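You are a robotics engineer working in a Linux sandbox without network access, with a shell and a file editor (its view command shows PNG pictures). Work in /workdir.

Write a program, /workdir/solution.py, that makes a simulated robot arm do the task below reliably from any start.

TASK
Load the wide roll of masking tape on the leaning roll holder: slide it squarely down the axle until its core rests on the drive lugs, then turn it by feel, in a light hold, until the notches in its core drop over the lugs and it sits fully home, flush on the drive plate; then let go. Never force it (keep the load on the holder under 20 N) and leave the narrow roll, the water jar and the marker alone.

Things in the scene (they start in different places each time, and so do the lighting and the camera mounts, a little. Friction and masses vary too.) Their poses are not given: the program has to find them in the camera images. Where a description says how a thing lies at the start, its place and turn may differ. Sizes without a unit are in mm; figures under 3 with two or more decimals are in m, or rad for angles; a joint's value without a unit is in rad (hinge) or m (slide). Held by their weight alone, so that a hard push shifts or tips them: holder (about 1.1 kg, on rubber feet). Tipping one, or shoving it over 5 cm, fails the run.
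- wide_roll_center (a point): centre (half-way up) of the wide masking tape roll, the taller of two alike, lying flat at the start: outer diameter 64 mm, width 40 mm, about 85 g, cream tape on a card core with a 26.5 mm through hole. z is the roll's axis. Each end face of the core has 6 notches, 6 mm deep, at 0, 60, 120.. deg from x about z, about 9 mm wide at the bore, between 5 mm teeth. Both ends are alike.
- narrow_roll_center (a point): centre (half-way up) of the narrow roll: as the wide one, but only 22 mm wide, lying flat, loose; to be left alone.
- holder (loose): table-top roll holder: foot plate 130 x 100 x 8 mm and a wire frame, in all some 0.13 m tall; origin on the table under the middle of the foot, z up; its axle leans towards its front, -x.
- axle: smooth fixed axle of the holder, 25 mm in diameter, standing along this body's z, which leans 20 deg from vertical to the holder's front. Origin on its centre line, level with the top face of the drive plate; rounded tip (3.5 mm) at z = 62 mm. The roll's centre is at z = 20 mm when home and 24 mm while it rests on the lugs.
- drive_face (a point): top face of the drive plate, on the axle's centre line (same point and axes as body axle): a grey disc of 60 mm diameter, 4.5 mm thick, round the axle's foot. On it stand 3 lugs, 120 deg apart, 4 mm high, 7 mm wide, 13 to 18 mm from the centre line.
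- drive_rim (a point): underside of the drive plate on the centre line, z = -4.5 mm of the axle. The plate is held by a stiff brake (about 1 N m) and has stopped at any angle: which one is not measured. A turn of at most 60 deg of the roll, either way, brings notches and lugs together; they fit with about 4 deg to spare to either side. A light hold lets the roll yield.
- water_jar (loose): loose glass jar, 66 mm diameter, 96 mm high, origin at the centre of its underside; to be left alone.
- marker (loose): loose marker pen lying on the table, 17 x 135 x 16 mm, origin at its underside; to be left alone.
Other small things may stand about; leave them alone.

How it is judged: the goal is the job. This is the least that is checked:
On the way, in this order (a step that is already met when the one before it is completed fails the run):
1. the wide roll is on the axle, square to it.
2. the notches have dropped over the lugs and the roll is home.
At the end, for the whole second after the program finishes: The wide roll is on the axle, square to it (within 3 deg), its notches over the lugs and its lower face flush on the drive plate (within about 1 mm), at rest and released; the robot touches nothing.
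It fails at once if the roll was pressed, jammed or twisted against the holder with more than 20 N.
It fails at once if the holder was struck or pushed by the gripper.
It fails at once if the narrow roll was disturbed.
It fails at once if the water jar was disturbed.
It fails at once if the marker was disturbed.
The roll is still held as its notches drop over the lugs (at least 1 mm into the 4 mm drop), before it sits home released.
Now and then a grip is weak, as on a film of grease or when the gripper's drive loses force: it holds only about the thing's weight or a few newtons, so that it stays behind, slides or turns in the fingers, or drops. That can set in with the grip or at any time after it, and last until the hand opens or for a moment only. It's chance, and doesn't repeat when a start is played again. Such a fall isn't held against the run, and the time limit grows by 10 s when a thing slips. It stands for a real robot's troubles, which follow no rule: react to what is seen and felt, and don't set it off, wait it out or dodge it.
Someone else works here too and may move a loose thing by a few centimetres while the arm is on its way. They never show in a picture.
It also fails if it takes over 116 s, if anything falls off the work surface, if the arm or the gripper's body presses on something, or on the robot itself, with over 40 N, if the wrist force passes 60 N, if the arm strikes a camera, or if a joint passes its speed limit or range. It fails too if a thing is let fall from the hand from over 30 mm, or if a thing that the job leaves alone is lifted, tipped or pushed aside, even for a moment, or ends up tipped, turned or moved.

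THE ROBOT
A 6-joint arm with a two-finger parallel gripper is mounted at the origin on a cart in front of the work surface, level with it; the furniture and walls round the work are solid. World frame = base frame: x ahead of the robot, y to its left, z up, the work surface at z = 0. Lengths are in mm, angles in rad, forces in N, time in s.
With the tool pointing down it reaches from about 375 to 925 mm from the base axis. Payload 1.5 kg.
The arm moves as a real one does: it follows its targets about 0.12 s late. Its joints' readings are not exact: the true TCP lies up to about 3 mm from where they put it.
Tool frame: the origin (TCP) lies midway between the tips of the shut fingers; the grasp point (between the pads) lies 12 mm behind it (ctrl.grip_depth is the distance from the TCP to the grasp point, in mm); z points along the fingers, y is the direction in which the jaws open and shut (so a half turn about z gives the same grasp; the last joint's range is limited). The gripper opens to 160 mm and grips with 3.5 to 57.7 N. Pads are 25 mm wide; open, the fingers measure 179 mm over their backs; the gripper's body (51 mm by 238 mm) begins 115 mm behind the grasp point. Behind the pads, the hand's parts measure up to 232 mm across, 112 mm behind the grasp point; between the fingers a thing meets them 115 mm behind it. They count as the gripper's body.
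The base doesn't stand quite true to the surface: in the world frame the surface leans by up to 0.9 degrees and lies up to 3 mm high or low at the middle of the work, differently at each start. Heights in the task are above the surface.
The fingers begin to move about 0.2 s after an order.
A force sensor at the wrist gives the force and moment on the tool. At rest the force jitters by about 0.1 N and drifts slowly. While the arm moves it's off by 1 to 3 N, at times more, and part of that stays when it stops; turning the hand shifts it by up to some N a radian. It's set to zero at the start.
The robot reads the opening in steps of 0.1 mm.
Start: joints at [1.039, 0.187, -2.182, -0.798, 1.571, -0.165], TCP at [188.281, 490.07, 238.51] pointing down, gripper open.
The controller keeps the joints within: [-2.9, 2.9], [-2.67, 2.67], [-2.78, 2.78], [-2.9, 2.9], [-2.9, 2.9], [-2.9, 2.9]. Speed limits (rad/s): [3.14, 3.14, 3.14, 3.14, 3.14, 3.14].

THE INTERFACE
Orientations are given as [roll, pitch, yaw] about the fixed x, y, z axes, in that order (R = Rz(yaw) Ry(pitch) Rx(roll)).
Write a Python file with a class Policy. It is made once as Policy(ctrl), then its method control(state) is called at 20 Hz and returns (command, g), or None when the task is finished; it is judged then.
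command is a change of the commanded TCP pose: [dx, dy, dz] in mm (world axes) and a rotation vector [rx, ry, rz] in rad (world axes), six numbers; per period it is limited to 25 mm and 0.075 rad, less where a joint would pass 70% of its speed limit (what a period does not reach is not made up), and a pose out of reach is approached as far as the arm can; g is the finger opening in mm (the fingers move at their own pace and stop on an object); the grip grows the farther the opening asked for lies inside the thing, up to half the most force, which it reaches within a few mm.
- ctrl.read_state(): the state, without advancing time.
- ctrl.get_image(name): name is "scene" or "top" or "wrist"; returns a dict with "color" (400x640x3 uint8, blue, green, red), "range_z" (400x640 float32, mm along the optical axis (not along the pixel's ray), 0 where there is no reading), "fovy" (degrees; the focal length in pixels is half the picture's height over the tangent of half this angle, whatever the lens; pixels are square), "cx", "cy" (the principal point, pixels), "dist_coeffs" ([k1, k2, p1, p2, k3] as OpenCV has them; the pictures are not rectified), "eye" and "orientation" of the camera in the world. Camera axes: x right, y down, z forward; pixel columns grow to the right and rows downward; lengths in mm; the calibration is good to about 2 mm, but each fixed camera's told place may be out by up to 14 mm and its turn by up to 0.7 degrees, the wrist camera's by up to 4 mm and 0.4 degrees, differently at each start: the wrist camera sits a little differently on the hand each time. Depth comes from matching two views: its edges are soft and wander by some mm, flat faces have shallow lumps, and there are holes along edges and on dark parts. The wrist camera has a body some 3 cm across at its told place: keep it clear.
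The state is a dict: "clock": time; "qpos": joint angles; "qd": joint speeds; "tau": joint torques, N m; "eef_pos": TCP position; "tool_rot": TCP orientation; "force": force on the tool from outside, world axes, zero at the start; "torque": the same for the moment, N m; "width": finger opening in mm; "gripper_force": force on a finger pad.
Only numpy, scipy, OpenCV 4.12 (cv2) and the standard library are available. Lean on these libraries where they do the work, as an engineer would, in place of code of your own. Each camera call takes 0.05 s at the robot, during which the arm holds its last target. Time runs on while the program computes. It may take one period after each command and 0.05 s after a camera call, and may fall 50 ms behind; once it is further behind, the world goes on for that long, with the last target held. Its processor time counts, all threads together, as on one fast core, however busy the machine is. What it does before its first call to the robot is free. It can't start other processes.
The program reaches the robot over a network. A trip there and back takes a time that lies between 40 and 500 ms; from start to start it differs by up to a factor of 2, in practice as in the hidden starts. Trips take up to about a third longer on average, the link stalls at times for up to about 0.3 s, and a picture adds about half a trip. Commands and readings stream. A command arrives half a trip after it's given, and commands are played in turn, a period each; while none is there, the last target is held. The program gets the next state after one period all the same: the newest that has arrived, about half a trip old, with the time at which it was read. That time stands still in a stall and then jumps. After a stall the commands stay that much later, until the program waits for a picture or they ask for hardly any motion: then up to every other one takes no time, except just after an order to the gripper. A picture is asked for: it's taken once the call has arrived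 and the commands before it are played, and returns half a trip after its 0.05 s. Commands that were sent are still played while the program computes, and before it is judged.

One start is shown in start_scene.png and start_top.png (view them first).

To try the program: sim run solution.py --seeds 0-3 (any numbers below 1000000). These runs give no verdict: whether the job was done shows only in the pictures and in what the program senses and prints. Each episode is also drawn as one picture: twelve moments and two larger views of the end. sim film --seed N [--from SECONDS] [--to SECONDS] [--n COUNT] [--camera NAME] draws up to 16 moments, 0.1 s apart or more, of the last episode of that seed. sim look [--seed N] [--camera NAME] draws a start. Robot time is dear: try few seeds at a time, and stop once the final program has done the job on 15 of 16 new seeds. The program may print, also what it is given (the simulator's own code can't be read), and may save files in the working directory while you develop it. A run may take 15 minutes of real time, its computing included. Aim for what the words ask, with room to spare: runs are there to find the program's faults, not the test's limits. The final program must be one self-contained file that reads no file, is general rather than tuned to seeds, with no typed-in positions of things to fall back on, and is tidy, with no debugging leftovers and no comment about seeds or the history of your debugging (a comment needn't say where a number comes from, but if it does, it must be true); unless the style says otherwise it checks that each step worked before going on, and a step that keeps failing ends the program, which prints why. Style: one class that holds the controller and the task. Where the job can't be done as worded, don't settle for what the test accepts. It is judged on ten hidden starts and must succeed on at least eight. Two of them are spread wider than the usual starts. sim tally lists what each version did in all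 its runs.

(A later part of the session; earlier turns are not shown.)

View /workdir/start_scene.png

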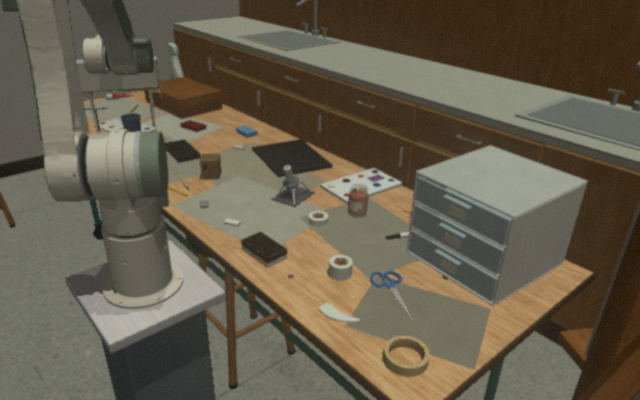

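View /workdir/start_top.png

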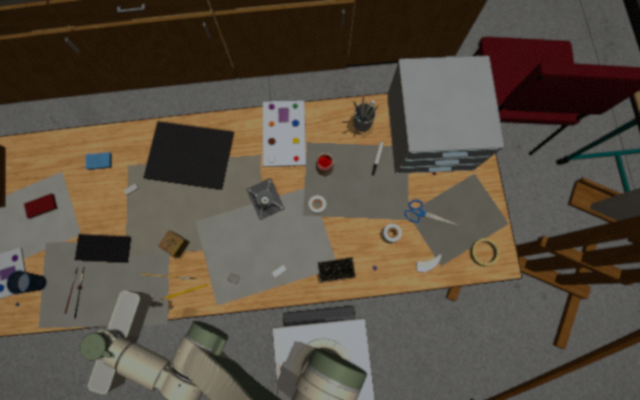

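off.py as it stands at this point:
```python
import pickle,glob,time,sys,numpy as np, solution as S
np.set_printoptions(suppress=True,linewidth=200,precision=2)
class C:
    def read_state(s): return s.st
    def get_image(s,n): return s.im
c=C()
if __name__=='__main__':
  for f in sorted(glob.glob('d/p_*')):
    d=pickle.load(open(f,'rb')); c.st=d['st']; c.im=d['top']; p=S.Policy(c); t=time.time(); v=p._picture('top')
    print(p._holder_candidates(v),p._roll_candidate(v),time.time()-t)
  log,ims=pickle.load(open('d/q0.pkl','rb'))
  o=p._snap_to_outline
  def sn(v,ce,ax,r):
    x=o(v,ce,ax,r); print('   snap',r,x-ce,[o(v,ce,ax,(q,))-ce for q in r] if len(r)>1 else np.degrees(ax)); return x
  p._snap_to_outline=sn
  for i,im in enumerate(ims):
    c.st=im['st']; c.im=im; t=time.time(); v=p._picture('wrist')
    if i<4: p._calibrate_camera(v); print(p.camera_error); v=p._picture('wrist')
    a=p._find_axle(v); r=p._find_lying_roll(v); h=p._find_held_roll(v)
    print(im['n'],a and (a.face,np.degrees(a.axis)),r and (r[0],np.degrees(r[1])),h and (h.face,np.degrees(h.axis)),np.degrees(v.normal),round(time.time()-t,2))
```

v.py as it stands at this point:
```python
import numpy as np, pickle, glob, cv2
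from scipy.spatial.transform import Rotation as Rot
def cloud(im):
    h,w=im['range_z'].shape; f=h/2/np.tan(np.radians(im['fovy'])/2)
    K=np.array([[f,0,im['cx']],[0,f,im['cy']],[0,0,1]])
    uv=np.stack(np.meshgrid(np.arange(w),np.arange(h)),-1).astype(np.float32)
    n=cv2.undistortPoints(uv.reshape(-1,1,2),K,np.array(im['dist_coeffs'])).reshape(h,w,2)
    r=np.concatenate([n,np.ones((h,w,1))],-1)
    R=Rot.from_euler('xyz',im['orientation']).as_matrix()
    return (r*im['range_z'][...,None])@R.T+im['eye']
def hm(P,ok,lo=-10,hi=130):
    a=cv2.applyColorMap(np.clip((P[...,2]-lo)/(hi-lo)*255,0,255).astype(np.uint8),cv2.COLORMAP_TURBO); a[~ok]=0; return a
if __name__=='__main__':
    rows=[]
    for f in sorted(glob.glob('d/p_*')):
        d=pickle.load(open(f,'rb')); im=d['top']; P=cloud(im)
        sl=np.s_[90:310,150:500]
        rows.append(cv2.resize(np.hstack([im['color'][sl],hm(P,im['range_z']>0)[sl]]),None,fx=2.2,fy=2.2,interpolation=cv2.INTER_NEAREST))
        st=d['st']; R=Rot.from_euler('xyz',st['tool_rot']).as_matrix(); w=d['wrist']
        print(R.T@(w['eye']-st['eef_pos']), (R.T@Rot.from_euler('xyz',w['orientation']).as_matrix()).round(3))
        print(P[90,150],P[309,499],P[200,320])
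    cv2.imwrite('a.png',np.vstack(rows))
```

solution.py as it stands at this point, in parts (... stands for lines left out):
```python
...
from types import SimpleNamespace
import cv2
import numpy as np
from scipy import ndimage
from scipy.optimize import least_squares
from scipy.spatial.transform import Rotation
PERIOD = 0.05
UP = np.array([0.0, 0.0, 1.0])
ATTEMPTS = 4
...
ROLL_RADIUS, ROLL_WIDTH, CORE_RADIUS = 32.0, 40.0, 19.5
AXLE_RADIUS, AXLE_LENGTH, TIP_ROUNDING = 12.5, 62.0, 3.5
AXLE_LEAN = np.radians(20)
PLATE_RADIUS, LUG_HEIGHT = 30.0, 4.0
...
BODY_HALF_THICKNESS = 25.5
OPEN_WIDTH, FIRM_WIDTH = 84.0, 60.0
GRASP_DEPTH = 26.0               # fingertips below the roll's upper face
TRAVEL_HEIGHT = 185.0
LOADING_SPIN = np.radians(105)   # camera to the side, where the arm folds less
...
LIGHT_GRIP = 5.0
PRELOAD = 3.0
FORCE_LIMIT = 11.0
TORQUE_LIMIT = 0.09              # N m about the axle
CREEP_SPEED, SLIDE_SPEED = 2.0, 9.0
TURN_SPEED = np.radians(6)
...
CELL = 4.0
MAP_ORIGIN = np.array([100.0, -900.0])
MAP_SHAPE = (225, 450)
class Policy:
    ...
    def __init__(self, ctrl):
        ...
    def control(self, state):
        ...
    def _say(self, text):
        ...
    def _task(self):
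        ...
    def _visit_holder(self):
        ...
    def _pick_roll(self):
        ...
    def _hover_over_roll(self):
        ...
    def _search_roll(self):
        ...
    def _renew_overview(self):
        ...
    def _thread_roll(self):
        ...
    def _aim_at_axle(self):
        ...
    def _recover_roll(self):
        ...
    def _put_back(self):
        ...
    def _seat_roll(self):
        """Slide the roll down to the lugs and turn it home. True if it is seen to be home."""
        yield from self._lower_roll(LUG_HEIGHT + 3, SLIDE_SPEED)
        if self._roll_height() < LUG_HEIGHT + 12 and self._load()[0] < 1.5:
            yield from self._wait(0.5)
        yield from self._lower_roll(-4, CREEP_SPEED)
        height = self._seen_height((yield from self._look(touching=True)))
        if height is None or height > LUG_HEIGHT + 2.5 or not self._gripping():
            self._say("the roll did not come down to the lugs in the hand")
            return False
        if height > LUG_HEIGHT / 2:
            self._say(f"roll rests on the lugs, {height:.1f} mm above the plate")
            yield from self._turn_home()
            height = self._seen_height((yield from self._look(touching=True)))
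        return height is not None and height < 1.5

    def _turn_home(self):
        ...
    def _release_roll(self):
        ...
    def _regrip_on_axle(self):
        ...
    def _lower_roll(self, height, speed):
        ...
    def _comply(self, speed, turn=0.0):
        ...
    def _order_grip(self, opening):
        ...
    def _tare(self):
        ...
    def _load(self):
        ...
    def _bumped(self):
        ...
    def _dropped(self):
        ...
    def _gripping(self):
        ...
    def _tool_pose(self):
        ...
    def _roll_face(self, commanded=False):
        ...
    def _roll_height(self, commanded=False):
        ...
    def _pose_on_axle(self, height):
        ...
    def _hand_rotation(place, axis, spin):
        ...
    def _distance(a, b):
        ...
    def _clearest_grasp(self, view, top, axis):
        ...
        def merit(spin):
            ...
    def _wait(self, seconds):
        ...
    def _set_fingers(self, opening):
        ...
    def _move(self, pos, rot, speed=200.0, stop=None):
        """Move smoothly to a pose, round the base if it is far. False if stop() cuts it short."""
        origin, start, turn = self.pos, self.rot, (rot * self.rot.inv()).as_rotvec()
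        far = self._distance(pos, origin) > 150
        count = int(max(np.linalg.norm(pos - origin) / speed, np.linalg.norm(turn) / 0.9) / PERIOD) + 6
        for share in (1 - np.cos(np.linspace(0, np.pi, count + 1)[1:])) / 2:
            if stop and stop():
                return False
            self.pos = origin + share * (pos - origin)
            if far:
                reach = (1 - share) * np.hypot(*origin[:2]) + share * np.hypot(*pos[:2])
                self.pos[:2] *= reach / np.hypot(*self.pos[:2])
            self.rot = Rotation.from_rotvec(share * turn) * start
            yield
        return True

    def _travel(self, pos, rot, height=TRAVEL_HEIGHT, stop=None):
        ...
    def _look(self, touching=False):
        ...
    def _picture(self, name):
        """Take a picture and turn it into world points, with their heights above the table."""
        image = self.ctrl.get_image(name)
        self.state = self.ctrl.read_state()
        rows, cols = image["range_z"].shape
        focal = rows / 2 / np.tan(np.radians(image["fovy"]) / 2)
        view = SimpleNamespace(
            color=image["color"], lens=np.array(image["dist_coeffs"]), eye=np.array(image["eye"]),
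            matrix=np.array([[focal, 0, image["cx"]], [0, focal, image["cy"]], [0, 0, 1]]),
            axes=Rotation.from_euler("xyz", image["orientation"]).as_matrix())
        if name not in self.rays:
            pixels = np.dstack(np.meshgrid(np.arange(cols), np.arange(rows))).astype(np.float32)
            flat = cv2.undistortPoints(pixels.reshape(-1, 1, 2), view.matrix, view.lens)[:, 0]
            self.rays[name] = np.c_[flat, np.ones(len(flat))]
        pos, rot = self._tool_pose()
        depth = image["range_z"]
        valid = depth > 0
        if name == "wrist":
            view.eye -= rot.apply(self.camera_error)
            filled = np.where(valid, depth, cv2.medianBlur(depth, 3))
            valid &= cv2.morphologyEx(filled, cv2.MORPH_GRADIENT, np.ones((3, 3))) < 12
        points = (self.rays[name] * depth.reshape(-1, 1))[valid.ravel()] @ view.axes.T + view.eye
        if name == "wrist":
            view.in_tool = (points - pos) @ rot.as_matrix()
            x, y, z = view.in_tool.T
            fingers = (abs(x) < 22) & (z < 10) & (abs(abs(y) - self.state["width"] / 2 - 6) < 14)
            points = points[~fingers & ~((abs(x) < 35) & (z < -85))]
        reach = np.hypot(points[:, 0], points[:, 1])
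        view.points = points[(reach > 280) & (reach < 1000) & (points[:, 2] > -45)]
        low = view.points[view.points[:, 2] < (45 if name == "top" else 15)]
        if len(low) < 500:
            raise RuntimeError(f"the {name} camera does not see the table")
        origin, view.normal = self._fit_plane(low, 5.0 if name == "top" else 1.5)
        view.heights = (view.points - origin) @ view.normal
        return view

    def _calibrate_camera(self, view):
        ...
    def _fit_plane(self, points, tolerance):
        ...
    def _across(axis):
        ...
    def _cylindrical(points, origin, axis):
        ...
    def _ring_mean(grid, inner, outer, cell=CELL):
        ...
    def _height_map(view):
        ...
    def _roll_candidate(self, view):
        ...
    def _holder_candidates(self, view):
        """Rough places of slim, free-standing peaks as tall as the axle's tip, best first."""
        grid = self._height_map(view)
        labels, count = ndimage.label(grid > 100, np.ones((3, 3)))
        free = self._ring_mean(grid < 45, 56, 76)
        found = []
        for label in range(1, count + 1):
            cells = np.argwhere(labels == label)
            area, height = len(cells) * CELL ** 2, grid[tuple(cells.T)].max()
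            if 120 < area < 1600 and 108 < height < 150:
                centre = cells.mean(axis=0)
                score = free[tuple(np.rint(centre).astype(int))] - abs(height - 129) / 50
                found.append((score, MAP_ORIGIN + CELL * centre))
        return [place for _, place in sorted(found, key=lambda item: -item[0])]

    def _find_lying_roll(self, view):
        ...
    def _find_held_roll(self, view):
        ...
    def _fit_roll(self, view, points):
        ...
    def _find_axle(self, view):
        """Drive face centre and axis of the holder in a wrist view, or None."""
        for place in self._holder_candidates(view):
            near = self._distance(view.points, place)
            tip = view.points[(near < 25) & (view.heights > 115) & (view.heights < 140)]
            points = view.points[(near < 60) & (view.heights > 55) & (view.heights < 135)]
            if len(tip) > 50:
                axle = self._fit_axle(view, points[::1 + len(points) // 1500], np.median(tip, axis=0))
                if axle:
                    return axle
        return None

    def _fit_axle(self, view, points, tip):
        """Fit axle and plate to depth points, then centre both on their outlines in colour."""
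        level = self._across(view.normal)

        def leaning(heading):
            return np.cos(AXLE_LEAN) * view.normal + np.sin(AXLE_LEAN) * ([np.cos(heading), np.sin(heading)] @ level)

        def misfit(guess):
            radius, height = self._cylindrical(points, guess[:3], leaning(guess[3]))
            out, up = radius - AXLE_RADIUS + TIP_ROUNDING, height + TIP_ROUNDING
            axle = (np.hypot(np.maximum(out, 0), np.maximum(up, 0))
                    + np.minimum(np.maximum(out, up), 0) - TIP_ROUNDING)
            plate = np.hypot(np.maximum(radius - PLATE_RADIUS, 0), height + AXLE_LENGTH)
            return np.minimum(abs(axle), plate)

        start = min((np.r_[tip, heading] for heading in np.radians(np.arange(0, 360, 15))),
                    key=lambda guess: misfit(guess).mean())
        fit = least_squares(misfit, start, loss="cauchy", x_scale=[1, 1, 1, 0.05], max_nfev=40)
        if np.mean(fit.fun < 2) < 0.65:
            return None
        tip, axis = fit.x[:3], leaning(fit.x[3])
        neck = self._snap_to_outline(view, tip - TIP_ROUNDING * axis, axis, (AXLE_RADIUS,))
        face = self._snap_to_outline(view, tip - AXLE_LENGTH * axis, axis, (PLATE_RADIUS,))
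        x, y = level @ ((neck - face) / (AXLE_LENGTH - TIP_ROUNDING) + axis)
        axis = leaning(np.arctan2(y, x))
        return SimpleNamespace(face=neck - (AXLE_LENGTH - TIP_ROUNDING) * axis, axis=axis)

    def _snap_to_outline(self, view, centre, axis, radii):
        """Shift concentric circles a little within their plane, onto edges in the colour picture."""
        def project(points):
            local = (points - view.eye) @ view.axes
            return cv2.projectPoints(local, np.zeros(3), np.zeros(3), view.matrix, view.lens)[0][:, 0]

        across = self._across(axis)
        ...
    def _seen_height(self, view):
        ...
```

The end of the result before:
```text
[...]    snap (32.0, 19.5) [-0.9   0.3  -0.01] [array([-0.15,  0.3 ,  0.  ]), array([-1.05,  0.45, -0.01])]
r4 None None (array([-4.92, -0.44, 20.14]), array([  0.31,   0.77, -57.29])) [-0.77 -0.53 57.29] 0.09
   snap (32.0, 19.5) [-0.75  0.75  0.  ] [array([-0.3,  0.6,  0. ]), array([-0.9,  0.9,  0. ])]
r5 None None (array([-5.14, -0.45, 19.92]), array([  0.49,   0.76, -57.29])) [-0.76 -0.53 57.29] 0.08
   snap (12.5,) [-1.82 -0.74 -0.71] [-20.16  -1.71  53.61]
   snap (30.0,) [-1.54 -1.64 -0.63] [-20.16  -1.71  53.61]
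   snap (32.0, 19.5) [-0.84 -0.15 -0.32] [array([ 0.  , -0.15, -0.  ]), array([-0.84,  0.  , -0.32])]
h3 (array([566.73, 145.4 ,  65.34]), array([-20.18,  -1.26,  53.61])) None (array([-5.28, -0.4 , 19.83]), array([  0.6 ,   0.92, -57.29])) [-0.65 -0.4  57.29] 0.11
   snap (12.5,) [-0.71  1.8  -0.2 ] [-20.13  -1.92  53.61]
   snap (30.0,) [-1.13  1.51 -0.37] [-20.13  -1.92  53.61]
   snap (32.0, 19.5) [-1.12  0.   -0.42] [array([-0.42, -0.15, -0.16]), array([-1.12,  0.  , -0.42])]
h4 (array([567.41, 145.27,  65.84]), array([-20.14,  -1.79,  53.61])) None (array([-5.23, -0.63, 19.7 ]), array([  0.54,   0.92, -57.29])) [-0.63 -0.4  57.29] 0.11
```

```bash
cd /workdir; python3 - <<'E'
s=open('solution.py').read()
def rep(a,b):
    global s
    assert s.count(a)==1,a
    s=s.replace(a,b)
rep('''        valid = depth > 0
        if name == "wrist":
            view.eye -= rot.apply(self.camera_error)
            filled = np.where(valid, depth, cv2.medianBlur(depth, 3))
            valid &= cv2.morphologyEx(filled, cv2.MORPH_GRADIENT, np.ones((3, 3))) < 12
''','''        filled = np.where(depth > 0, depth, cv2.medianBlur(depth, 3))
        valid = cv2.morphologyEx(filled, cv2.MORPH_GRADIENT, np.ones((3, 3))) < 0.05 * depth
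        if name == "wrist":
            view.eye -= rot.apply(self.camera_error)
''')
rep('''        free = self._ring_mean(grid < 45, 56, 76)
''','''        shape = self._ring_mean(grid < 45, 56, 76) + np.minimum(self._ring_mean(grid > 50, 0, 36), 0.4)
''')
rep("score = free[","score = shape[")
rep('''        tip, axis = fit.x[:3], leaning(fit.x[3])
        neck = self._snap_to_outline(view, tip - TIP_ROUNDING * axis, axis, (AXLE_RADIUS,))
        face = self._snap_to_outline(view, tip - AXLE_LENGTH * axis, axis, (PLATE_RADIUS,))
        x, y = level @ ((neck - face) / (AXLE_LENGTH - TIP_ROUNDING) + axis)
        axis = leaning(np.arctan2(y, x))
        return SimpleNamespace(face=neck - (AXLE_LENGTH - TIP_ROUNDING) * axis, axis=axis)
''','''        tip, axis = fit.x[:3], leaning(fit.x[3])
        radius, height = self._cylindrical(view.points, tip, axis)
        crown = view.points[(radius < AXLE_RADIUS + 6) & (abs(height) < 2.5)]
        if len(crown) < 50:
            return None
        across, shank = self._across(axis), AXLE_LENGTH - TIP_ROUNDING
        hull = cv2.moments(cv2.convexHull(((crown - tip) @ across.T).astype(np.float32)))
        tip = tip + np.array([hull["m10"], hull["m01"]]) / hull["m00"] @ across
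        neck = self._snap_to_outline(view, tip - TIP_ROUNDING * axis, axis, (AXLE_RADIUS,))
        face = self._snap_to_outline(view, neck - shank * axis, axis, (PLATE_RADIUS,))
        x, y = level @ ((neck - face) / shank + axis)
        axis = leaning(np.arctan2(y, x))
        return SimpleNamespace(face=neck - shank * axis, axis=axis)
''')
rep('''        far = self._distance(pos, origin) > 150
''','''        swing = np.arctan2(pos[1], pos[0]) - np.arctan2(origin[1], origin[0])
        if abs(turn[2]) > 1 and abs(self.state["qpos"][5] + swing - turn[2]) > np.pi:
            turn *= 1 - 2 * np.pi / np.linalg.norm(turn)   # the last joint must go the long way
        far = self._distance(pos, origin) > 150
''')
rep('''        if self._roll_height() < LUG_HEIGHT + 12 and self._load()[0] < 1.5:
            yield from self._wait(0.5)
''','')
open('solution.py','w').write(s)
E
cat > devtail.py <<'E'

import pickle as _pk, traceback as _tb
_Base=Policy
class _C:
    def __init__(s,c): s.c=c; s.ims=[]
    def read_state(s): return s.c.read_state()
    def get_image(s,n):
        im=s.c.get_image(n); s.ims.append(dict(im,n=n,st=s.c.read_state())); return im
class Policy(_Base):
    def __init__(s,c):
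        np.set_printoptions(suppress=True,linewidth=200,precision=2)
        super().__init__(_C(c)); s.log=[]
    def _calibrate_camera(s,v): super()._calibrate_camera(v); print('  cam',s.camera_error)
    def _find_axle(s,v):
        a=super()._find_axle(v); s._say(f"  axle {a and a.face} {a and np.degrees(a.axis[:2])} q {s.state['qpos']}"); return a
    def _find_held_roll(s,v):
        a=super()._find_held_roll(v); s._say(f"  held {a and a.face} {a and np.degrees(a.axis[:2])} w {s.state['width']:.2f}"); return a
    def _seen_height(s,v):
        a=super()._seen_height(v); s._say(f"  seen {a and round(a,2)} kin {s.held and round(s._roll_height(),2)}"); return a
    def control(s,st):
        try: r=super().control(st)
        except Exception: print(_tb.format_exc()); r=None
        g=s.steps; names=[]
        while g is not None and g.gi_frame: names.append(g.gi_code.co_name); g=g.gi_yieldfrom
        e=dict(s.state,g=s.opening,ph=names)
        if s.axle and s.held:
            pu,si,to=s._load(); ac=s._across(s.axle.axis)
            e.update(push=pu,side=ac@si,tq=to,h=s._roll_height(),hc=s._roll_height(True),lat=ac@(s._roll_face()-s.axle.face),latc=ac@(s._roll_face(True)-s.axle.face))
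        s.log.append(e)
        if r is None:
            n='d/r_%d.pkl'%(abs(s.ctrl.ims[0]['eye'][0])*1000)
            L=[l for l in s.log if '_comply' in l['ph']]
            if L: print('  max push %.1f side %.1f tq %.3f'%(max(l['push'] for l in L),max(np.linalg.norm(l['side']) for l in L),max(abs(l['tq']) for l in L)),'lat',L[-1]['lat'],end=' ')
            print(n); _pk.dump((s.log,s.ctrl.ims),open(n,'wb'))
        return r
E
cat > go.sh <<'E'
cat solution.py devtail.py > dev.py; sim run dev.py --seeds $1
E
cat > lg.py <<'E'
import pickle,sys,numpy as np
log,ims=pickle.load(open(sys.argv[1],'rb')); a,b,k=float(sys.argv[2]),float(sys.argv[3]),int(sys.argv[4])
for l in log[::k]:
    if a<=l['clock']<=b and 'h' in l: print('%5.2f %-12s h %6.2f hc %6.2f push %5.2f side %5.1f %5.1f tq %6.3f lat %5.2f %5.2f latc %5.2f %5.2f q6 %6.1f g %.2f w %.2f F %.1f'%(l['clock'],(l['ph'][2:3] or [''])[0][:12],l['h'],l['hc'],l['push'],*l['side'],l['tq'],*l['lat'],*l['latc'],np.degrees(l['qpos'][5]),l['g'],l['width'],l['gripper_force']))
E
python3 off.py | grep -v "32.0, "; sh go.sh 0
```

```text
[array([555.23, 128.26]), array([ 881.11, -270.67])] [ 524.   -220.     44.72] 0.08533668518066406
[array([510.29, 192.1 ]), array([ 895.37, -260.84])] [ 492.   -188.     48.62] 0.07736325263977051
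[array([590.55, 227.45]), array([ 882.93, -262.93])] [ 636.   -112.     51.97] 0.07796359062194824
[array([488.32, 303.37]), array([ 880.38, -249.5 ])] [ 436.   -184.     33.29] 0.07849621772766113
[-0.38 -0.51  0.  ]
   snap (12.5,) [-1.97  0.61 -0.73] [-20.18  -1.29  53.61]
   snap (30.0,) [1.12 0.3  0.43] [-20.18  -1.29  53.61]
h0 (array([567.45, 145.09,  64.21]), array([-20.17,  -1.41,  53.61])) None None [-0.64 -0.53 57.29] 0.18
[-0.37 -0.36  0.  ]
   snap (12.5,) [-1.83  0.31 -0.68] [-20.17  -1.63  53.6 ]
   snap (30.0,) [ 0.98 -0.01  0.37] [-20.17  -1.63  53.6 ]
h1 (array([567.32, 144.82,  64.64]), array([-20.18,  -1.6 ,  53.6 ])) None None [-0.65 -0.52 57.29] 0.12
[-0.37 -0.43  0.  ]
   snap (12.5,) [-0.42 -0.6  -0.18] [-20.16  -1.64  53.61]
   snap (30.0,) [-0.43  0.9  -0.13] [-20.16  -1.64  53.61]
h2 (array([567.2 , 144.56,  65.62]), array([-20.12,  -2.09,  53.6 ])) None None [-0.64 -0.41 57.29] 0.13
[-0.37 -0.44  0.  ]
r0 None (array([ 514.22, -184.  ,   36.35]), array([-0.67, -0.42, 57.29])) None [-0.78 -0.53 57.29] 0.12
r1 None (array([ 514.46, -184.37,   36.53]), array([-0.73, -0.59, 57.29])) None [-0.77 -0.53 57.29] 0.1
r2 None (array([ 514.48, -184.59,   36.84]), array([-0.82, -0.56, 57.29])) (array([-5.02,  1.06, 20.14]), array([  0.35,   0.66, -57.29])) [-0.8  -0.54 57.29] 0.12
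r3 None (array([ 514.57, -183.36,   36.86]), array([-0.94, -0.55, 57.29])) (array([-4.93, -0.41, 20.13]), array([  0.28,   0.74, -57.29])) [-0.77 -0.54 57.29] 0.12
r4 None None (array([-4.84, -0.51, 20.15]), array([  0.31,   0.72, -57.29])) [-0.79 -0.53 57.29] 0.09
r5 None None (array([-5.26, -0.46, 19.9 ]), array([  0.6 ,   0.86, -57.29])) [-0.76 -0.54 57.29] 0.1
   snap (12.5,) [-0.99  1.21 -0.33] [-20.16  -1.81  53.6 ]
   snap (30.0,) [ 0.15 -0.9   0.02] [-20.16  -1.81  53.6 ]
h3 (array([566.8 , 145.63,  65.36]), array([-20.18,  -1.36,  53.61])) None (array([-5.22, -0.4 , 19.87]), array([  0.5 ,   0.75, -57.29])) [-0.65 -0.4  57.29] 0.13
   snap (12.5,) [0.42 0.3  0.17] [-20.15  -1.6   53.61]
   snap (30.0,) [-0.42  0.   -0.16] [-20.15  -1.6   53.61]
h4 (array([567.42, 145.15,  65.83]), array([-20.15,  -1.62,  53.61])) None (array([-5.26, -0.43, 19.74]), array([  0.68,   0.79, -57.29])) [-0.63 -0.4  57.29] 0.12
seed 0: ran (31.57 s, 0.74 s of it while the program computed)
  peaks (forces smoothed over 0.04 s; joint_speed as a share of its limit): {'wrist_N': 4.54, 'joint_speed': 0.42}
  printed:
      cam [-2.75  0.6   0.  ]
    [  3.3 s]   axle [598.82 224.23  70.17] [-18.33   5.78] q [ 0.23  0.44 -1.89 -0.75  1.58 -1.97]
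    [ 13.4 s]   held [-0.32 -0.14 13.62] [0.26 0.14] w 63.96
    [ 13.4 s] roll picked up
    [ 16.7 s]   held [-0.13  0.17 13.52] [0.18 0.1 ] w 63.96
    [ 16.7 s]   axle None None q [ 0.22  0.55 -2.19 -1.47  1.41 -1.99]
    [ 17.8 s]   held [-0.14 -0.02 13.58] [0.28 0.22] w 63.96
    [ 17.8 s]   axle None None q [ 0.23  0.55 -2.19 -1.47  1.4  -1.99]
    [ 18.9 s]   held [ 0.17  0.07 13.54] [0.31 0.25] w 63.96
    [ 18.9 s]   axle None None q [ 0.22  0.55 -2.2  -1.47  1.41 -1.99]
    [ 20.0 s]   held [-0.08  0.   13.61] [0.27 0.26] w 63.96
    [ 20.0 s]   axle None None q [ 0.22  0.55 -2.2  -1.47  1.41 -1.99]
    [ 30.1 s] giving up: the axle cannot be measured
    d/r_280117.pkl
seed 0 drawn, picture: /workdir/pics/film_6_0.png
1 run
```

```bash
cd /workdir; cat > vi.py <<'E'
from v import *
import sys
log,ims=pickle.load(open(sys.argv[1],'rb')); print([(i,m['n'],round(m['st']['clock'],1)) for i,m in enumerate(ims)])
cv2.imwrite('a.png',np.vstack([np.hstack([ims[int(i)]['color'],hm(cloud(ims[int(i)]),ims[int(i)]['range_z']>0,-10,200)]) for i in sys.argv[2:]]))
E
python3 vi.py d/r_280117.pkl 1 3 -1
```

View /workdir/a.png

```text
[(0, 'top', 0.2), (1, 'wrist', 3.3), (2, 'wrist', 7.0), (3, 'wrist', 10.2), (4, 'wrist', 13.4), (5, 'wrist', 16.7), (6, 'wrist', 17.8), (7, 'wrist', 18.9), (8, 'wrist', 20.0)]
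```

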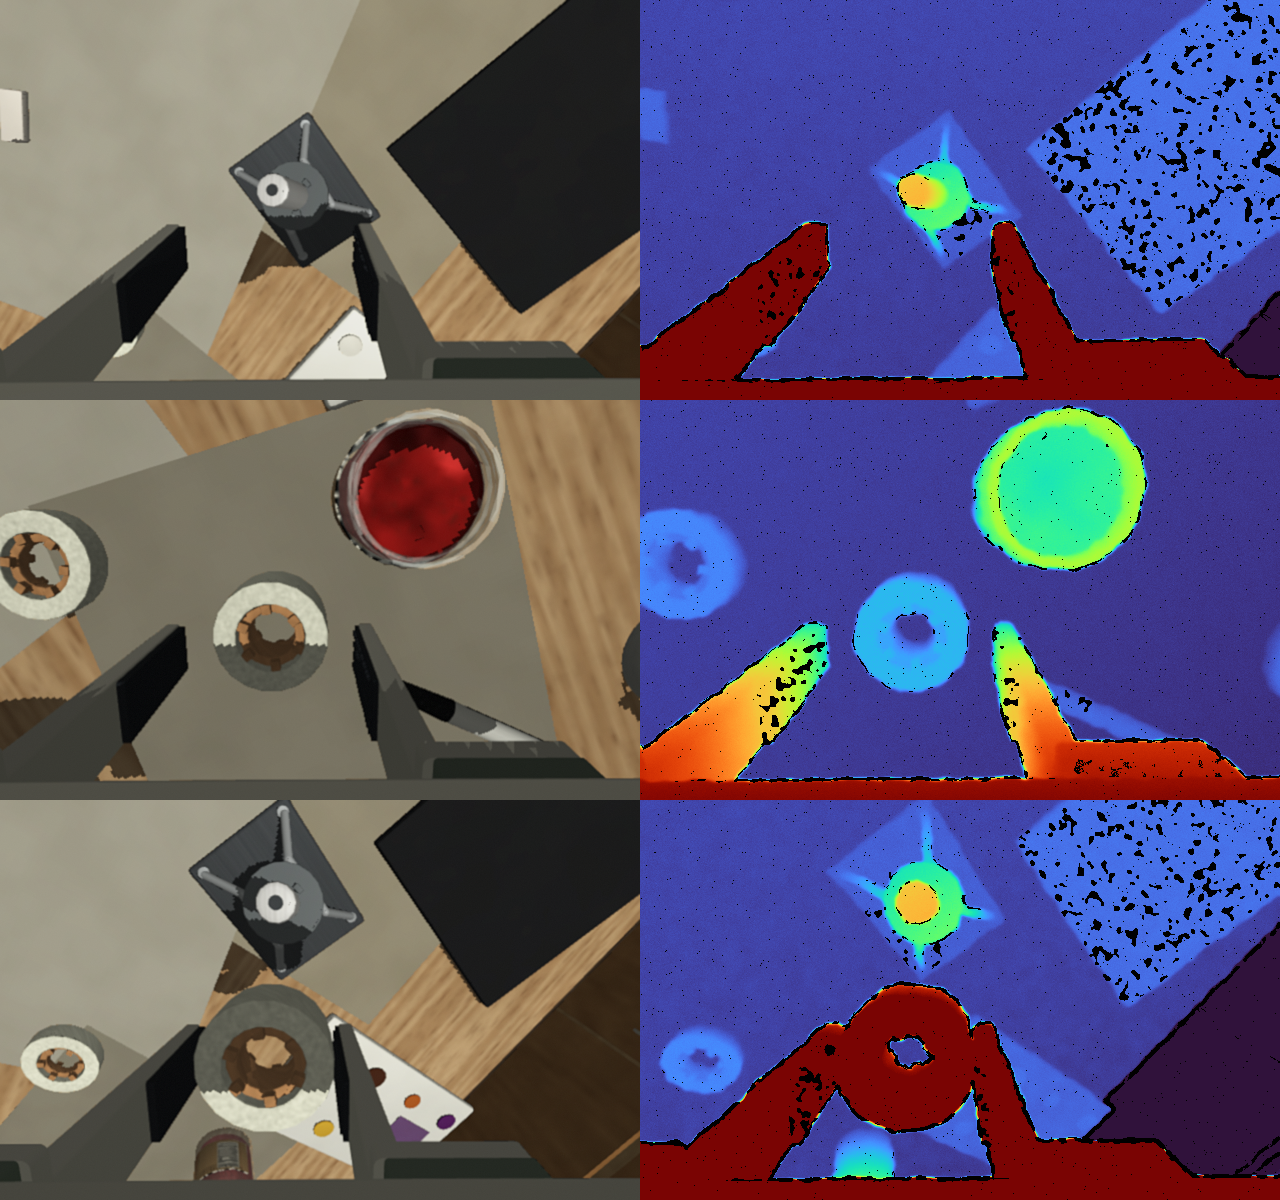

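```bash
cd /workdir; cat > t.py <<'E'
from off import *
from scipy import ndimage
log,ims=pickle.load(open('d/r_280117.pkl','rb')); c.im=ims[-1]; c.st=c.im['st']; p=S.Policy(c); v=p._picture('wrist')
print(v.normal,p._holder_candidates(v)); g=p._height_map(v); l,n=ndimage.label(g>100,np.ones((3,3)))
for i in range(1,n+1): print((l==i).sum()*16,g[l==i].max(),np.argwhere(l==i).mean(0)*4+S.MAP_ORIGIN)
o=S.least_squares
def ls(*a,**k):
    r=o(*a,**k); print(a[1],r.x,r.nfev,np.mean(r.fun<2)); return r
S.least_squares=ls
print(p._find_axle(v))
E
python3 t.py
```

```text
[ 0.01 -0.    1.  ] []
3376 224.75393703003854 [591.98 191.28]
None
```

```bash
cd /workdir; cat > ed.py <<'E'
class Ed:
    def __enter__(s): s.s=open('solution.py').read(); return s
    def __call__(s,a,b):
        assert s.s.count(a)==1,a
        s.s=s.s.replace(a,b)
    def span(s,a,b,t):
        i=s.s.index(a); j=s.s.index(b,i); s.s=s.s[:i]+t+s.s[j:]
    def __exit__(s,e,*a):
        if e is None: open('solution.py','w').write(s.s)
E
python3 - <<'E'
from ed import Ed
with Ed() as rep:
  rep('''        for place in self._holder_candidates(view):
            near = self._distance(view.points, place)
            tip = view.points[(near < 25) & (view.heights > 115) & (view.heights < 140)]
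            points = view.points[(near < 60) & (view.heights > 55) & (view.heights < 135)]
''','''        unheld = np.linalg.norm(view.points - self.state["eef_pos"], axis=1) > 55
        scene = SimpleNamespace(points=view.points[unheld], heights=view.heights[unheld])
        for place in self._holder_candidates(scene):
            near = self._distance(scene.points, place)
            tip = scene.points[(near < 25) & (scene.heights > 115) & (scene.heights < 140)]
            points = scene.points[(near < 60) & (scene.heights > 55) & (scene.heights < 135)]
''')
E
python3 t.py; sh go.sh 0; python3 lg.py d/r_280117.pkl 18 60 5
```

```text
[ 0.01 -0.    1.  ] []
3376 224.75393703003854 [591.98 191.28]
[579.43 231.42 129.56   2.88] [579.87 232.45 129.57   2.81] 7 0.9167259786476868
namespace(face=array([598.61, 224.09,  71.03]), axis=array([-0.32,  0.11,  0.94]))
seed 0: ran (45.81 s, 0.55 s of it while the program computed)
  peaks (forces smoothed over 0.04 s; joint_speed as a share of its limit): {'wrist_N': 8.66, 'joint_speed': 0.42}
  printed:
      cam [-2.75  0.6   0.  ]
    [  3.3 s]   axle [598.82 224.23  70.17] [-18.33   5.78] q [ 0.23  0.44 -1.89 -0.75  1.58 -1.97]
    [ 13.3 s]   held [-0.17 -0.24 13.55] [0.34 0.21] w 63.96
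    [ 13.3 s] roll picked up
    [ 16.6 s]   held [-0.11  0.3  13.4 ] [0.35 0.06] w 63.96
    [ 16.6 s]   axle [596.64 225.97  70.16] [-18.23   6.11] q [ 0.22  0.55 -2.19 -1.47  1.41 -1.99]
    [ 22.1 s] roll started on the axle
    [ 30.4 s]   seen 3.65 kin 4.16
    [ 30.4 s] roll rests on the lugs, 3.7 mm above the plate
    [ 40.5 s] turned 20 deg, the hand sank 4.0 mm
    [ 41.0 s]   seen -0.19 kin 0.15
    [ 44.3 s]   seen -0.11 kin 61.38
    [ 44.3 s] done: the roll is home and released
      max push 9.0 side 3.9 tq 0.069 lat [1.41 1.35] d/r_280117.pkl
seed 0 drawn, picture: /workdir/pics/film_7_0.png
1 run
18.00 _move        h  85.51 hc  66.89 push -0.26 side  -1.0  -0.3 tq  0.001 lat  0.11  0.21 latc  0.00  0.00 q6 -107.6 g 60.00 w 63.96 F 28.8
18.23 _wait        h  74.21 hc  64.00 push -0.99 side  -1.5  -1.0 tq -0.005 lat -0.68  0.16 latc  0.00  0.00 q6 -107.8 g 60.00 w 63.96 F 28.8
18.49 _wait        h  63.88 hc  64.00 push -1.29 side  -1.1  -0.4 tq  0.014 lat -0.79 -0.11 latc  0.00  0.00 q6 -108.0 g 60.00 w 63.96 F 28.8
18.74 _wait        h  63.72 hc  64.00 push -1.06 side  -1.6  -0.6 tq  0.004 lat -0.29  0.01 latc  0.00  0.00 q6 -108.0 g 60.00 w 63.96 F 28.8
18.99 _lower_roll  h  63.80 hc  63.55 push  0.12 side  -0.0  -0.1 tq  0.009 lat -0.18  0.09 latc  0.00 -0.00 q6 -108.0 g 60.00 w 63.96 F 28.8
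19.22 _lower_roll  h  63.76 hc  62.80 push  0.07 side   0.0   0.2 tq -0.001 lat -0.24  0.07 latc  0.00 -0.00 q6 -108.0 g 60.00 w 63.96 F 28.8
19.48 _lower_roll  h  63.67 hc  62.05 push -0.01 side  -0.1   0.3 tq -0.003 lat  0.05  0.21 latc  0.00 -0.00 q6 -108.0 g 60.00 w 63.96 F 28.8
19.76 _lower_roll  h  62.35 hc  61.30 push  0.19 side   0.1   0.3 tq -0.006 lat -0.20  0.04 latc  0.00  0.00 q6 -108.0 g 60.00 w 63.96 F 28.8
20.00 _lower_roll  h  61.57 hc  60.55 push  0.38 side   0.1   0.3 tq -0.007 lat -0.21  0.06 latc  0.00  0.00 q6 -108.1 g 60.00 w 63.96 F 28.8
20.25 _lower_roll  h  60.81 hc  59.80 push  0.33 side   0.0   0.3 tq -0.002 lat -0.21  0.08 latc  0.00  0.00 q6 -108.1 g 60.00 w 63.96 F 28.8
20.51 _lower_roll  h  60.09 hc  59.05 push  0.12 side   0.2   0.2 tq  0.011 lat -0.20  0.07 latc  0.00  0.00 q6 -108.1 g 60.00 w 63.96 F 28.8
20.76 _lower_roll  h  59.34 hc  58.30 push  0.18 side   0.4   0.2 tq  0.006 lat -0.21  0.07 latc  0.00  0.00 q6 -108.1 g 60.00 w 63.96 F 28.8
20.99 _lower_roll  h  58.64 hc  57.55 push  0.34 side   0.1   0.2 tq -0.010 lat -0.21  0.07 latc  0.00  0.00 q6 -108.1 g 60.00 w 63.96 F 28.8
21.25 _lower_roll  h  57.86 hc  56.80 push  0.40 side   0.3   0.2 tq -0.001 lat -0.20  0.07 latc  0.00  0.00 q6 -108.1 g 60.00 w 63.96 F 28.8
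21.48 _lower_roll  h  57.17 hc  56.05 push  0.49 side   0.2   0.4 tq  0.001 lat -0.20  0.07 latc  0.00  0.00 q6 -108.2 g 60.00 w 63.96 F 28.8
21.76 _lower_roll  h  56.34 hc  55.30 push  0.39 side   0.3   0.6 tq -0.002 lat -0.20  0.07 latc  0.00  0.01 q6 -108.2 g 60.00 w 63.96 F 28.8
22.00 _lower_roll  h  55.68 hc  54.55 push  0.75 side   0.4   0.6 tq -0.004 lat -0.12  0.17 latc  0.01  0.01 q6 -108.2 g 60.00 w 63.96 F 28.8
22.15 _lower_roll  h  55.25 hc  53.50 push  0.57 side   0.4   0.8 tq  0.015 lat -0.07  0.19 latc  0.03  0.03 q6 -108.2 g 64.36 w 63.96 F 28.8
22.50 _lower_roll  h  54.36 hc  51.25 push  0.76 side   1.1   0.9 tq -0.003 lat -0.05  0.19 latc  0.06  0.07 q6 -108.2 g 64.36 w 63.96 F 28.8
22.69 _lower_roll  h  53.97 hc  49.00 push  0.90 side   1.0   0.8 tq -0.010 lat -0.03  0.20 latc  0.11  0.11 q6 -108.2 g 64.36 w 63.96 F 28.8
22.99 _lower_roll  h  51.30 hc  46.75 push  1.11 side   1.3   0.9 tq  0.011 lat -0.02  0.19 latc  0.17  0.17 q6 -108.3 g 64.36 w 64.52 F 7.7
23.23 _lower_roll  h  49.13 hc  44.50 push  1.32 side   1.4   1.1 tq  0.010 lat -0.00  0.20 latc  0.24  0.21 q6 -108.3 g 64.48 w 64.52 F 7.6
23.51 _lower_roll  h  46.62 hc  42.25 push  1.22 side   1.5   1.2 tq  0.007 lat  0.01  0.23 latc  0.33  0.27 q6 -108.4 g 64.48 w 64.52 F 7.6
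23.76 _lower_roll  h  44.33 hc  40.00 push  1.09 side   1.5   0.8 tq  0.023 lat  0.01  0.25 latc  0.41  0.32 q6 -108.4 g 64.48 w 64.64 F 5.9
24.01 _lower_roll  h  42.04 hc  37.75 push  1.02 side   1.1   0.7 tq  0.000 lat  0.03  0.28 latc  0.48  0.36 q6 -108.5 g 64.52 w 64.64 F 5.8
24.06 _lower_roll  h  41.58 hc  35.50 push  0.51 side   1.2   0.8 tq  0.005 lat  0.03  0.28 latc  0.54  0.40 q6 -108.5 g 64.52 w 64.64 F 5.8
24.50 _lower_roll  h  37.83 hc  33.25 push  0.84 side   0.7   0.2 tq  0.010 lat  0.06  0.32 latc  0.60  0.41 q6 -108.5 g 64.52 w 64.64 F 5.8
24.73 _lower_roll  h  35.96 hc  31.00 push  0.95 side   0.0   0.5 tq  0.002 lat  0.07  0.35 latc  0.61  0.43 q6 -108.6 g 64.52 w 64.64 F 5.3
25.00 _lower_roll  h  33.45 hc  28.75 push  0.38 side   0.2   0.1 tq  0.001 lat  0.09  0.42 latc  0.62  0.43 q6 -108.6 g 64.52 w 64.64 F 5.3
25.26 _lower_roll  h  31.14 hc  26.50 push  0.16 side  -0.1   0.0 tq -0.003 lat  0.13  0.46 latc  0.62  0.43 q6 -108.7 g 64.52 w 64.64 F 5.3
25.48 _lower_roll  h  29.27 hc  24.25 push  0.16 side   0.1   0.3 tq  0.002 lat  0.25  0.48 latc  0.62  0.43 q6 -108.7 g 64.52 w 64.64 F 5.3
25.74 _lower_roll  h  26.92 hc  22.00 push  0.64 side   0.1   0.2 tq  0.006 lat  0.35  0.49 latc  0.62  0.43 q6 -108.8 g 64.52 w 64.64 F 5.3
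26.01 _lower_roll  h  24.54 hc  19.75 push  0.61 side  -0.0  -0.0 tq  0.017 lat  0.37  0.50 latc  0.62  0.43 q6 -108.8 g 64.52 w 64.64 F 5.3
26.21 _lower_roll  h  22.74 hc  17.50 push  0.11 side  -0.2  -0.1 tq  0.001 lat  0.38  0.50 latc  0.62  0.43 q6 -108.9 g 64.52 w 64.64 F 5.3
26.48 _lower_roll  h  20.27 hc  15.25 push  0.37 side  -0.1  -0.1 tq  0.014 lat  0.38  0.50 latc  0.62  0.43 q6 -108.9 g 64.52 w 64.64 F 5.3
26.71 _lower_roll  h  18.24 hc  13.00 push  0.01 side  -0.2   0.1 tq  0.013 lat  0.38  0.50 latc  0.62  0.43 q6 -108.9 g 64.52 w 64.64 F 5.3
26.92 _lower_roll  h  16.36 hc  10.75 push  0.12 side  -0.2   0.1 tq -0.003 lat  0.38  0.50 latc  0.62  0.43 q6 -109.0 g 64.52 w 64.64 F 5.3
27.23 _lower_roll  h  13.51 hc   8.50 push  0.02 side  -0.1   0.4 tq  0.007 lat  0.38  0.50 latc  0.62  0.43 q6 -109.0 g 64.52 w 64.64 F 5.3
27.51 _lower_roll  h  11.04 hc   6.60 push  0.49 side   0.3   0.5 tq  0.006 lat  0.38  0.50 latc  0.62  0.43 q6 -109.1 g 64.52 w 64.64 F 5.3
27.76 _lower_roll  h   8.79 hc   6.10 push  0.25 side  -0.2   0.3 tq -0.012 lat  0.38  0.50 latc  0.62  0.43 q6 -109.1 g 64.52 w 64.64 F 5.3
28.00 _lower_roll  h   6.62 hc   5.60 push  0.34 side  -0.2   0.2 tq -0.003 lat  0.35  0.49 latc  0.62  0.43 q6 -109.2 g 64.52 w 64.64 F 5.3
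28.23 _lower_roll  h   5.82 hc   5.10 push  0.18 side  -0.2   0.1 tq -0.016 lat  0.39  0.50 latc  0.62  0.43 q6 -109.2 g 64.52 w 64.64 F 5.3
28.42 _lower_roll  h   5.36 hc   4.60 push  0.58 side  -0.2   0.3 tq  0.005 lat  0.39  0.50 latc  0.62  0.43 q6 -109.2 g 64.52 w 64.64 F 5.3
28.76 _lower_roll  h   4.84 hc   4.10 push  0.27 side   0.2   0.3 tq  0.006 lat  0.36  0.49 latc  0.62  0.43 q6 -109.2 g 64.52 w 64.64 F 5.3
29.01 _lower_roll  h   4.34 hc   3.60 push  0.39 side   0.3   0.2 tq  0.015 lat  0.42  0.49 latc  0.62  0.43 q6 -109.2 g 64.52 w 64.64 F 5.3
29.22 _lower_roll  h   4.13 hc   3.64 push  4.60 side  -1.9  -0.8 tq  0.003 lat  0.55  0.52 latc  0.55  0.40 q6 -109.2 g 64.52 w 64.64 F 5.3
29.48 _lower_roll  h   3.96 hc   3.96 push  8.58 side  -3.3  -1.4 tq -0.025 lat  0.65  0.53 latc  0.35  0.33 q6 -109.2 g 64.52 w 64.64 F 5.3
29.75 _lower_roll  h   3.96 hc   4.30 push  8.42 side  -3.3  -1.3 tq -0.000 lat  0.66  0.52 latc  0.13  0.24 q6 -109.2 g 64.52 w 64.64 F 5.4
30.48 _turn_home   h   4.20 hc   4.38 push  3.20 side  -0.1  -0.1 tq  0.007 lat  0.42  0.51 latc  0.08  0.22 q6 -109.2 g 64.52 w 64.64 F 5.3
30.72 _turn_home   h   4.27 hc   4.33 push  1.69 side   0.7   0.5 tq  0.002 lat  0.21  0.48 latc  0.10  0.23 q6 -109.2 g 64.52 w 64.64 F 5.3
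30.93 _turn_home   h   4.31 hc   4.21 push  0.89 side   1.8   1.2 tq  0.012 lat  0.12  0.67 latc  0.18  0.27 q6 -108.1 g 64.52 w 64.64 F 5.3
31.23 _turn_home   h   4.33 hc   4.06 push  0.75 side   2.3   1.7 tq  0.020 lat  0.12  0.66 latc  0.31  0.36 q6 -107.7 g 64.52 w 64.64 F 5.4
31.48 _turn_home   h   4.31 hc   3.92 push  0.97 side   2.4   1.9 tq  0.023 lat  0.13  0.57 latc  0.45  0.47 q6 -107.7 g 64.52 w 64.64 F 5.4
31.68 _turn_home   h   4.30 hc   3.81 push  1.29 side   2.4   2.0 tq  0.026 lat  0.13  0.54 latc  0.60  0.59 q6 -107.7 g 64.52 w 64.64 F 5.4
31.82 _turn_home   h   4.20 hc   3.81 push  3.67 side   1.5   1.5 tq  0.009 lat  0.19  0.49 latc  0.70  0.69 q6 -107.7 g 64.52 w 64.64 F 5.3
32.20 _turn_home   h   3.95 hc   4.12 push  8.34 side  -1.1   0.4 tq  0.033 lat  0.32  0.50 latc  0.67  0.71 q6 -107.6 g 64.52 w 64.64 F 5.3
32.46 _turn_home   h   3.95 hc   4.45 push  8.00 side  -1.0   0.7 tq  0.047 lat  0.46  0.50 latc  0.61  0.73 q6 -106.3 g 64.52 w 64.64 F 5.3
32.68 _turn_home   h   3.96 hc   4.73 push  7.60 side  -0.3   0.4 tq  0.055 lat  0.54  0.45 latc  0.60  0.75 q6 -104.9 g 64.52 w 64.64 F 5.3
32.98 _turn_home   h   3.95 hc   5.00 push  7.26 side  -0.2   0.7 tq  0.034 lat  0.58  0.37 latc  0.59  0.76 q6 -103.1 g 64.52 w 64.64 F 5.3
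33.18 _turn_home   h   4.02 hc   5.21 push  5.53 side   0.7   1.0 tq  0.035 lat  0.54  0.28 latc  0.60  0.78 q6 -101.9 g 64.52 w 64.64 F 5.3
33.44 _turn_home   h   4.28 hc   5.16 push  0.41 side   2.5   2.0 tq  0.021 lat  0.33  0.37 latc  0.71  0.87 q6 -100.3 g 64.52 w 64.64 F 5.3
33.68 _turn_home   h   4.65 hc   4.92 push -1.15 side   3.2   2.1 tq  0.020 lat  0.31  0.43 latc  0.90  1.01 q6  -98.8 g 64.52 w 64.64 F 5.4
33.95 _turn_home   h   4.76 hc   4.66 push -1.24 side   3.4   1.4 tq  0.011 lat  0.30  0.49 latc  1.11  1.12 q6  -98.4 g 64.52 w 64.64 F 5.4
34.22 _turn_home   h   4.78 hc   4.40 push -0.40 side   1.8   0.4 tq  0.002 lat  0.36  0.53 latc  1.29  1.18 q6  -98.4 g 64.52 w 64.64 F 5.3
34.39 _turn_home   h   4.56 hc   4.24 push  0.36 side   0.6   0.0 tq -0.008 lat  0.39  0.95 latc  1.32  1.18 q6  -98.4 g 64.52 w 64.64 F 5.3
34.70 _turn_home   h   4.20 hc   4.15 push  2.21 side  -0.3  -0.2 tq  0.004 lat  0.70  1.27 latc  1.32  1.18 q6  -98.4 g 64.52 w 64.64 F 5.3
34.98 _turn_home   h   4.05 hc   4.16 push  3.82 side  -1.2  -0.6 tq  0.002 lat  0.83  1.36 latc  1.30  1.16 q6  -98.2 g 64.52 w 64.64 F 5.3
35.22 _turn_home   h   4.10 hc   4.17 push  2.67 side  -0.5   0.0 tq  0.018 lat  1.13  1.57 latc  1.27  1.15 q6  -97.0 g 64.52 w 64.64 F 5.3
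35.43 _turn_home   h   4.12 hc   4.13 push  1.95 side   0.2  -0.1 tq  0.017 lat  1.24  1.58 latc  1.27  1.15 q6  -95.9 g 64.52 w 64.64 F 5.3
35.66 _turn_home   h   4.12 hc   4.05 push  1.55 side   0.5   0.3 tq  0.014 lat  1.27  1.58 latc  1.27  1.15 q6  -94.5 g 64.52 w 64.64 F 5.3
35.93 _turn_home   h   4.05 hc   3.97 push  1.65 side   0.1   0.3 tq  0.029 lat  1.26  1.58 latc  1.27  1.15 q6  -92.9 g 64.52 w 64.64 F 5.3
36.23 _turn_home   h   3.97 hc   3.88 push  1.64 side   0.9   0.6 tq  0.004 lat  1.10  1.52 latc  1.30  1.17 q6  -92.4 g 64.52 w 64.64 F 5.3
36.48 _turn_home   h   3.88 hc   3.80 push  1.78 side   0.9   0.8 tq  0.017 lat  1.10  1.42 latc  1.33  1.19 q6  -92.4 g 64.52 w 64.64 F 5.3
36.70 _turn_home   h   3.76 hc   3.74 push  2.24 side   0.7   0.9 tq  0.013 lat  1.07  1.34 latc  1.36  1.23 q6  -92.2 g 64.52 w 64.64 F 5.3
36.97 _turn_home   h   3.50 hc   3.67 push  1.72 side   0.5   0.8 tq  0.013 lat  0.84  1.21 latc  1.38  1.25 q6  -91.0 g 64.52 w 64.64 F 5.3
37.18 _turn_home   h   3.41 hc   3.57 push  1.42 side   0.6   0.6 tq  0.010 lat  0.80  1.16 latc  1.40  1.27 q6  -89.9 g 64.52 w 64.64 F 5.3
37.47 _turn_home   h   3.34 hc   3.47 push  1.39 side   0.7   0.6 tq  0.014 lat  0.78  1.15 latc  1.42  1.29 q6  -89.4 g 64.52 w 64.64 F 5.3
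37.72 _turn_home   h   3.10 hc   3.30 push  0.34 side   0.6  -0.3 tq  0.006 lat  0.92  0.80 latc  1.43  1.29 q6  -89.4 g 64.52 w 64.64 F 5.2
37.95 _turn_home   h   3.12 hc   2.95 push  0.54 side   0.6  -0.0 tq  0.006 lat  1.06  0.99 latc  1.43  1.28 q6  -89.4 g 64.52 w 64.64 F 5.2
38.21 _turn_home   h   2.98 hc   2.60 push  0.45 side   0.6  -0.1 tq -0.012 lat  1.21  1.27 latc  1.44  1.28 q6  -89.4 g 64.52 w 64.64 F 5.2
38.47 _turn_home   h   2.69 hc   2.25 push  0.49 side   0.8  -0.1 tq  0.005 lat  1.23  1.37 latc  1.46  1.28 q6  -89.4 g 64.52 w 64.64 F 5.2
38.70 _turn_home   h   2.38 hc   1.90 push  0.43 side   0.8   0.0 tq  0.000 lat  1.23  1.45 latc  1.48  1.28 q6  -89.4 g 64.52 w 64.64 F 5.2
38.95 _turn_home   h   2.00 hc   1.55 push  0.52 side   0.9   0.3 tq -0.002 lat  1.25  1.41 latc  1.50  1.29 q6  -89.4 g 64.52 w 64.64 F 5.2
39.17 _turn_home   h   1.74 hc   1.20 push  0.71 side   0.6   0.5 tq -0.018 lat  1.27  1.38 latc  1.52  1.30 q6  -89.4 g 64.52 w 64.64 F 5.2
39.48 _turn_home   h   1.22 hc   0.85 push  0.82 side   0.6   0.4 tq -0.022 lat  1.28  1.34 latc  1.54  1.31 q6  -89.4 g 64.52 w 64.64 F 5.2
39.66 _turn_home   h   0.94 hc   0.50 push  0.80 side   0.7   0.4 tq -0.010 lat  1.29  1.33 latc  1.56  1.32 q6  -89.5 g 64.52 w 64.64 F 5.2
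39.97 _turn_home   h   0.56 hc   0.15 push  0.81 side   0.6   0.3 tq -0.016 lat  1.31  1.35 latc  1.58  1.33 q6  -89.5 g 64.52 w 64.64 F 5.2
40.23 _turn_home   h   0.29 hc  -0.13 push  2.46 side  -0.3  -0.2 tq -0.008 lat  1.36  1.30 latc  1.58  1.33 q6  -89.5 g 64.52 w 64.64 F 5.2
40.46 _look        h   0.20 hc  -0.06 push  6.77 side  -1.9  -1.0 tq -0.007 lat  1.46  1.36 latc  1.55  1.31 q6  -89.5 g 64.52 w 64.64 F 5.3
41.09 _comply      h   0.15 hc   0.39 push  9.01 side  -3.0  -1.7 tq -0.017 lat  1.49  1.38 latc  1.40  1.24 q6  -89.5 g 64.52 w 64.64 F 5.3
41.37 _comply      h   0.15 hc   0.94 push  8.79 side  -3.1  -1.4 tq -0.030 lat  1.49  1.38 latc  1.20  1.15 q6  -89.5 g 64.52 w 64.64 F 5.3
41.61 _comply      h   0.17 hc   1.48 push  7.95 side  -2.6  -1.2 tq -0.022 lat  1.48  1.38 latc  1.02  1.06 q6  -89.5 g 64.52 w 64.64 F 5.3
41.87 _set_fingers h   0.55 hc   1.59 push  0.06 side   1.0   0.5 tq -0.020 lat  1.23  1.35 latc  1.00  1.05 q6  -89.5 g 84.00 w 64.64 F 5.2
42.14 _set_fingers h   1.40 hc   1.59 push -0.39 side   1.3   0.4 tq  0.002 lat  1.06  1.12 latc  1.00  1.05 q6  -89.5 g 84.00 w 64.64 F 5.3
42.38 _set_fingers h   1.48 hc   1.59 push  1.08 side   0.8   0.0 tq  0.008 lat  0.90  1.01 latc  1.00  1.05 q6  -89.5 g 84.00 w 82.26 F 0.0
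42.62 _set_fingers h   1.45 hc   1.59 push  1.14 side   0.5   0.1 tq  0.008 lat  0.83  1.00 latc  1.00  1.05 q6  -89.5 g 84.00 w 83.96 F 0.0
42.88 _move        h   1.44 hc   9.42 push  1.25 side   0.9   0.1 tq  0.008 lat  0.85  0.94 latc  1.00  1.05 q6  -89.5 g 84.00 w 83.96 F 0.0
43.12 _move        h   1.71 hc  34.36 push  0.88 side   0.8   0.5 tq  0.006 lat  0.64  0.80 latc  1.00  1.05 q6  -89.4 g 84.00 w 83.96 F 0.0
43.37 _move        h  14.83 hc  57.10 push  0.42 side   0.6   0.6 tq -0.000 lat  0.39  0.88 latc  1.00  1.05 q6  -89.2 g 84.00 w 83.96 F 0.0
43.62 _look        h  43.29 hc  61.59 push  1.47 side   0.7   0.4 tq  0.018 lat  1.37  1.27 latc  1.00  1.05 q6  -88.6 g 84.00 w 83.96 F 0.0
43.83 _look        h  59.15 hc  61.59 push  1.58 side   0.9   0.3 tq -0.015 lat  1.56  1.36 latc  1.00  1.05 q6  -88.3 g 84.00 w 83.96 F 0.0
```

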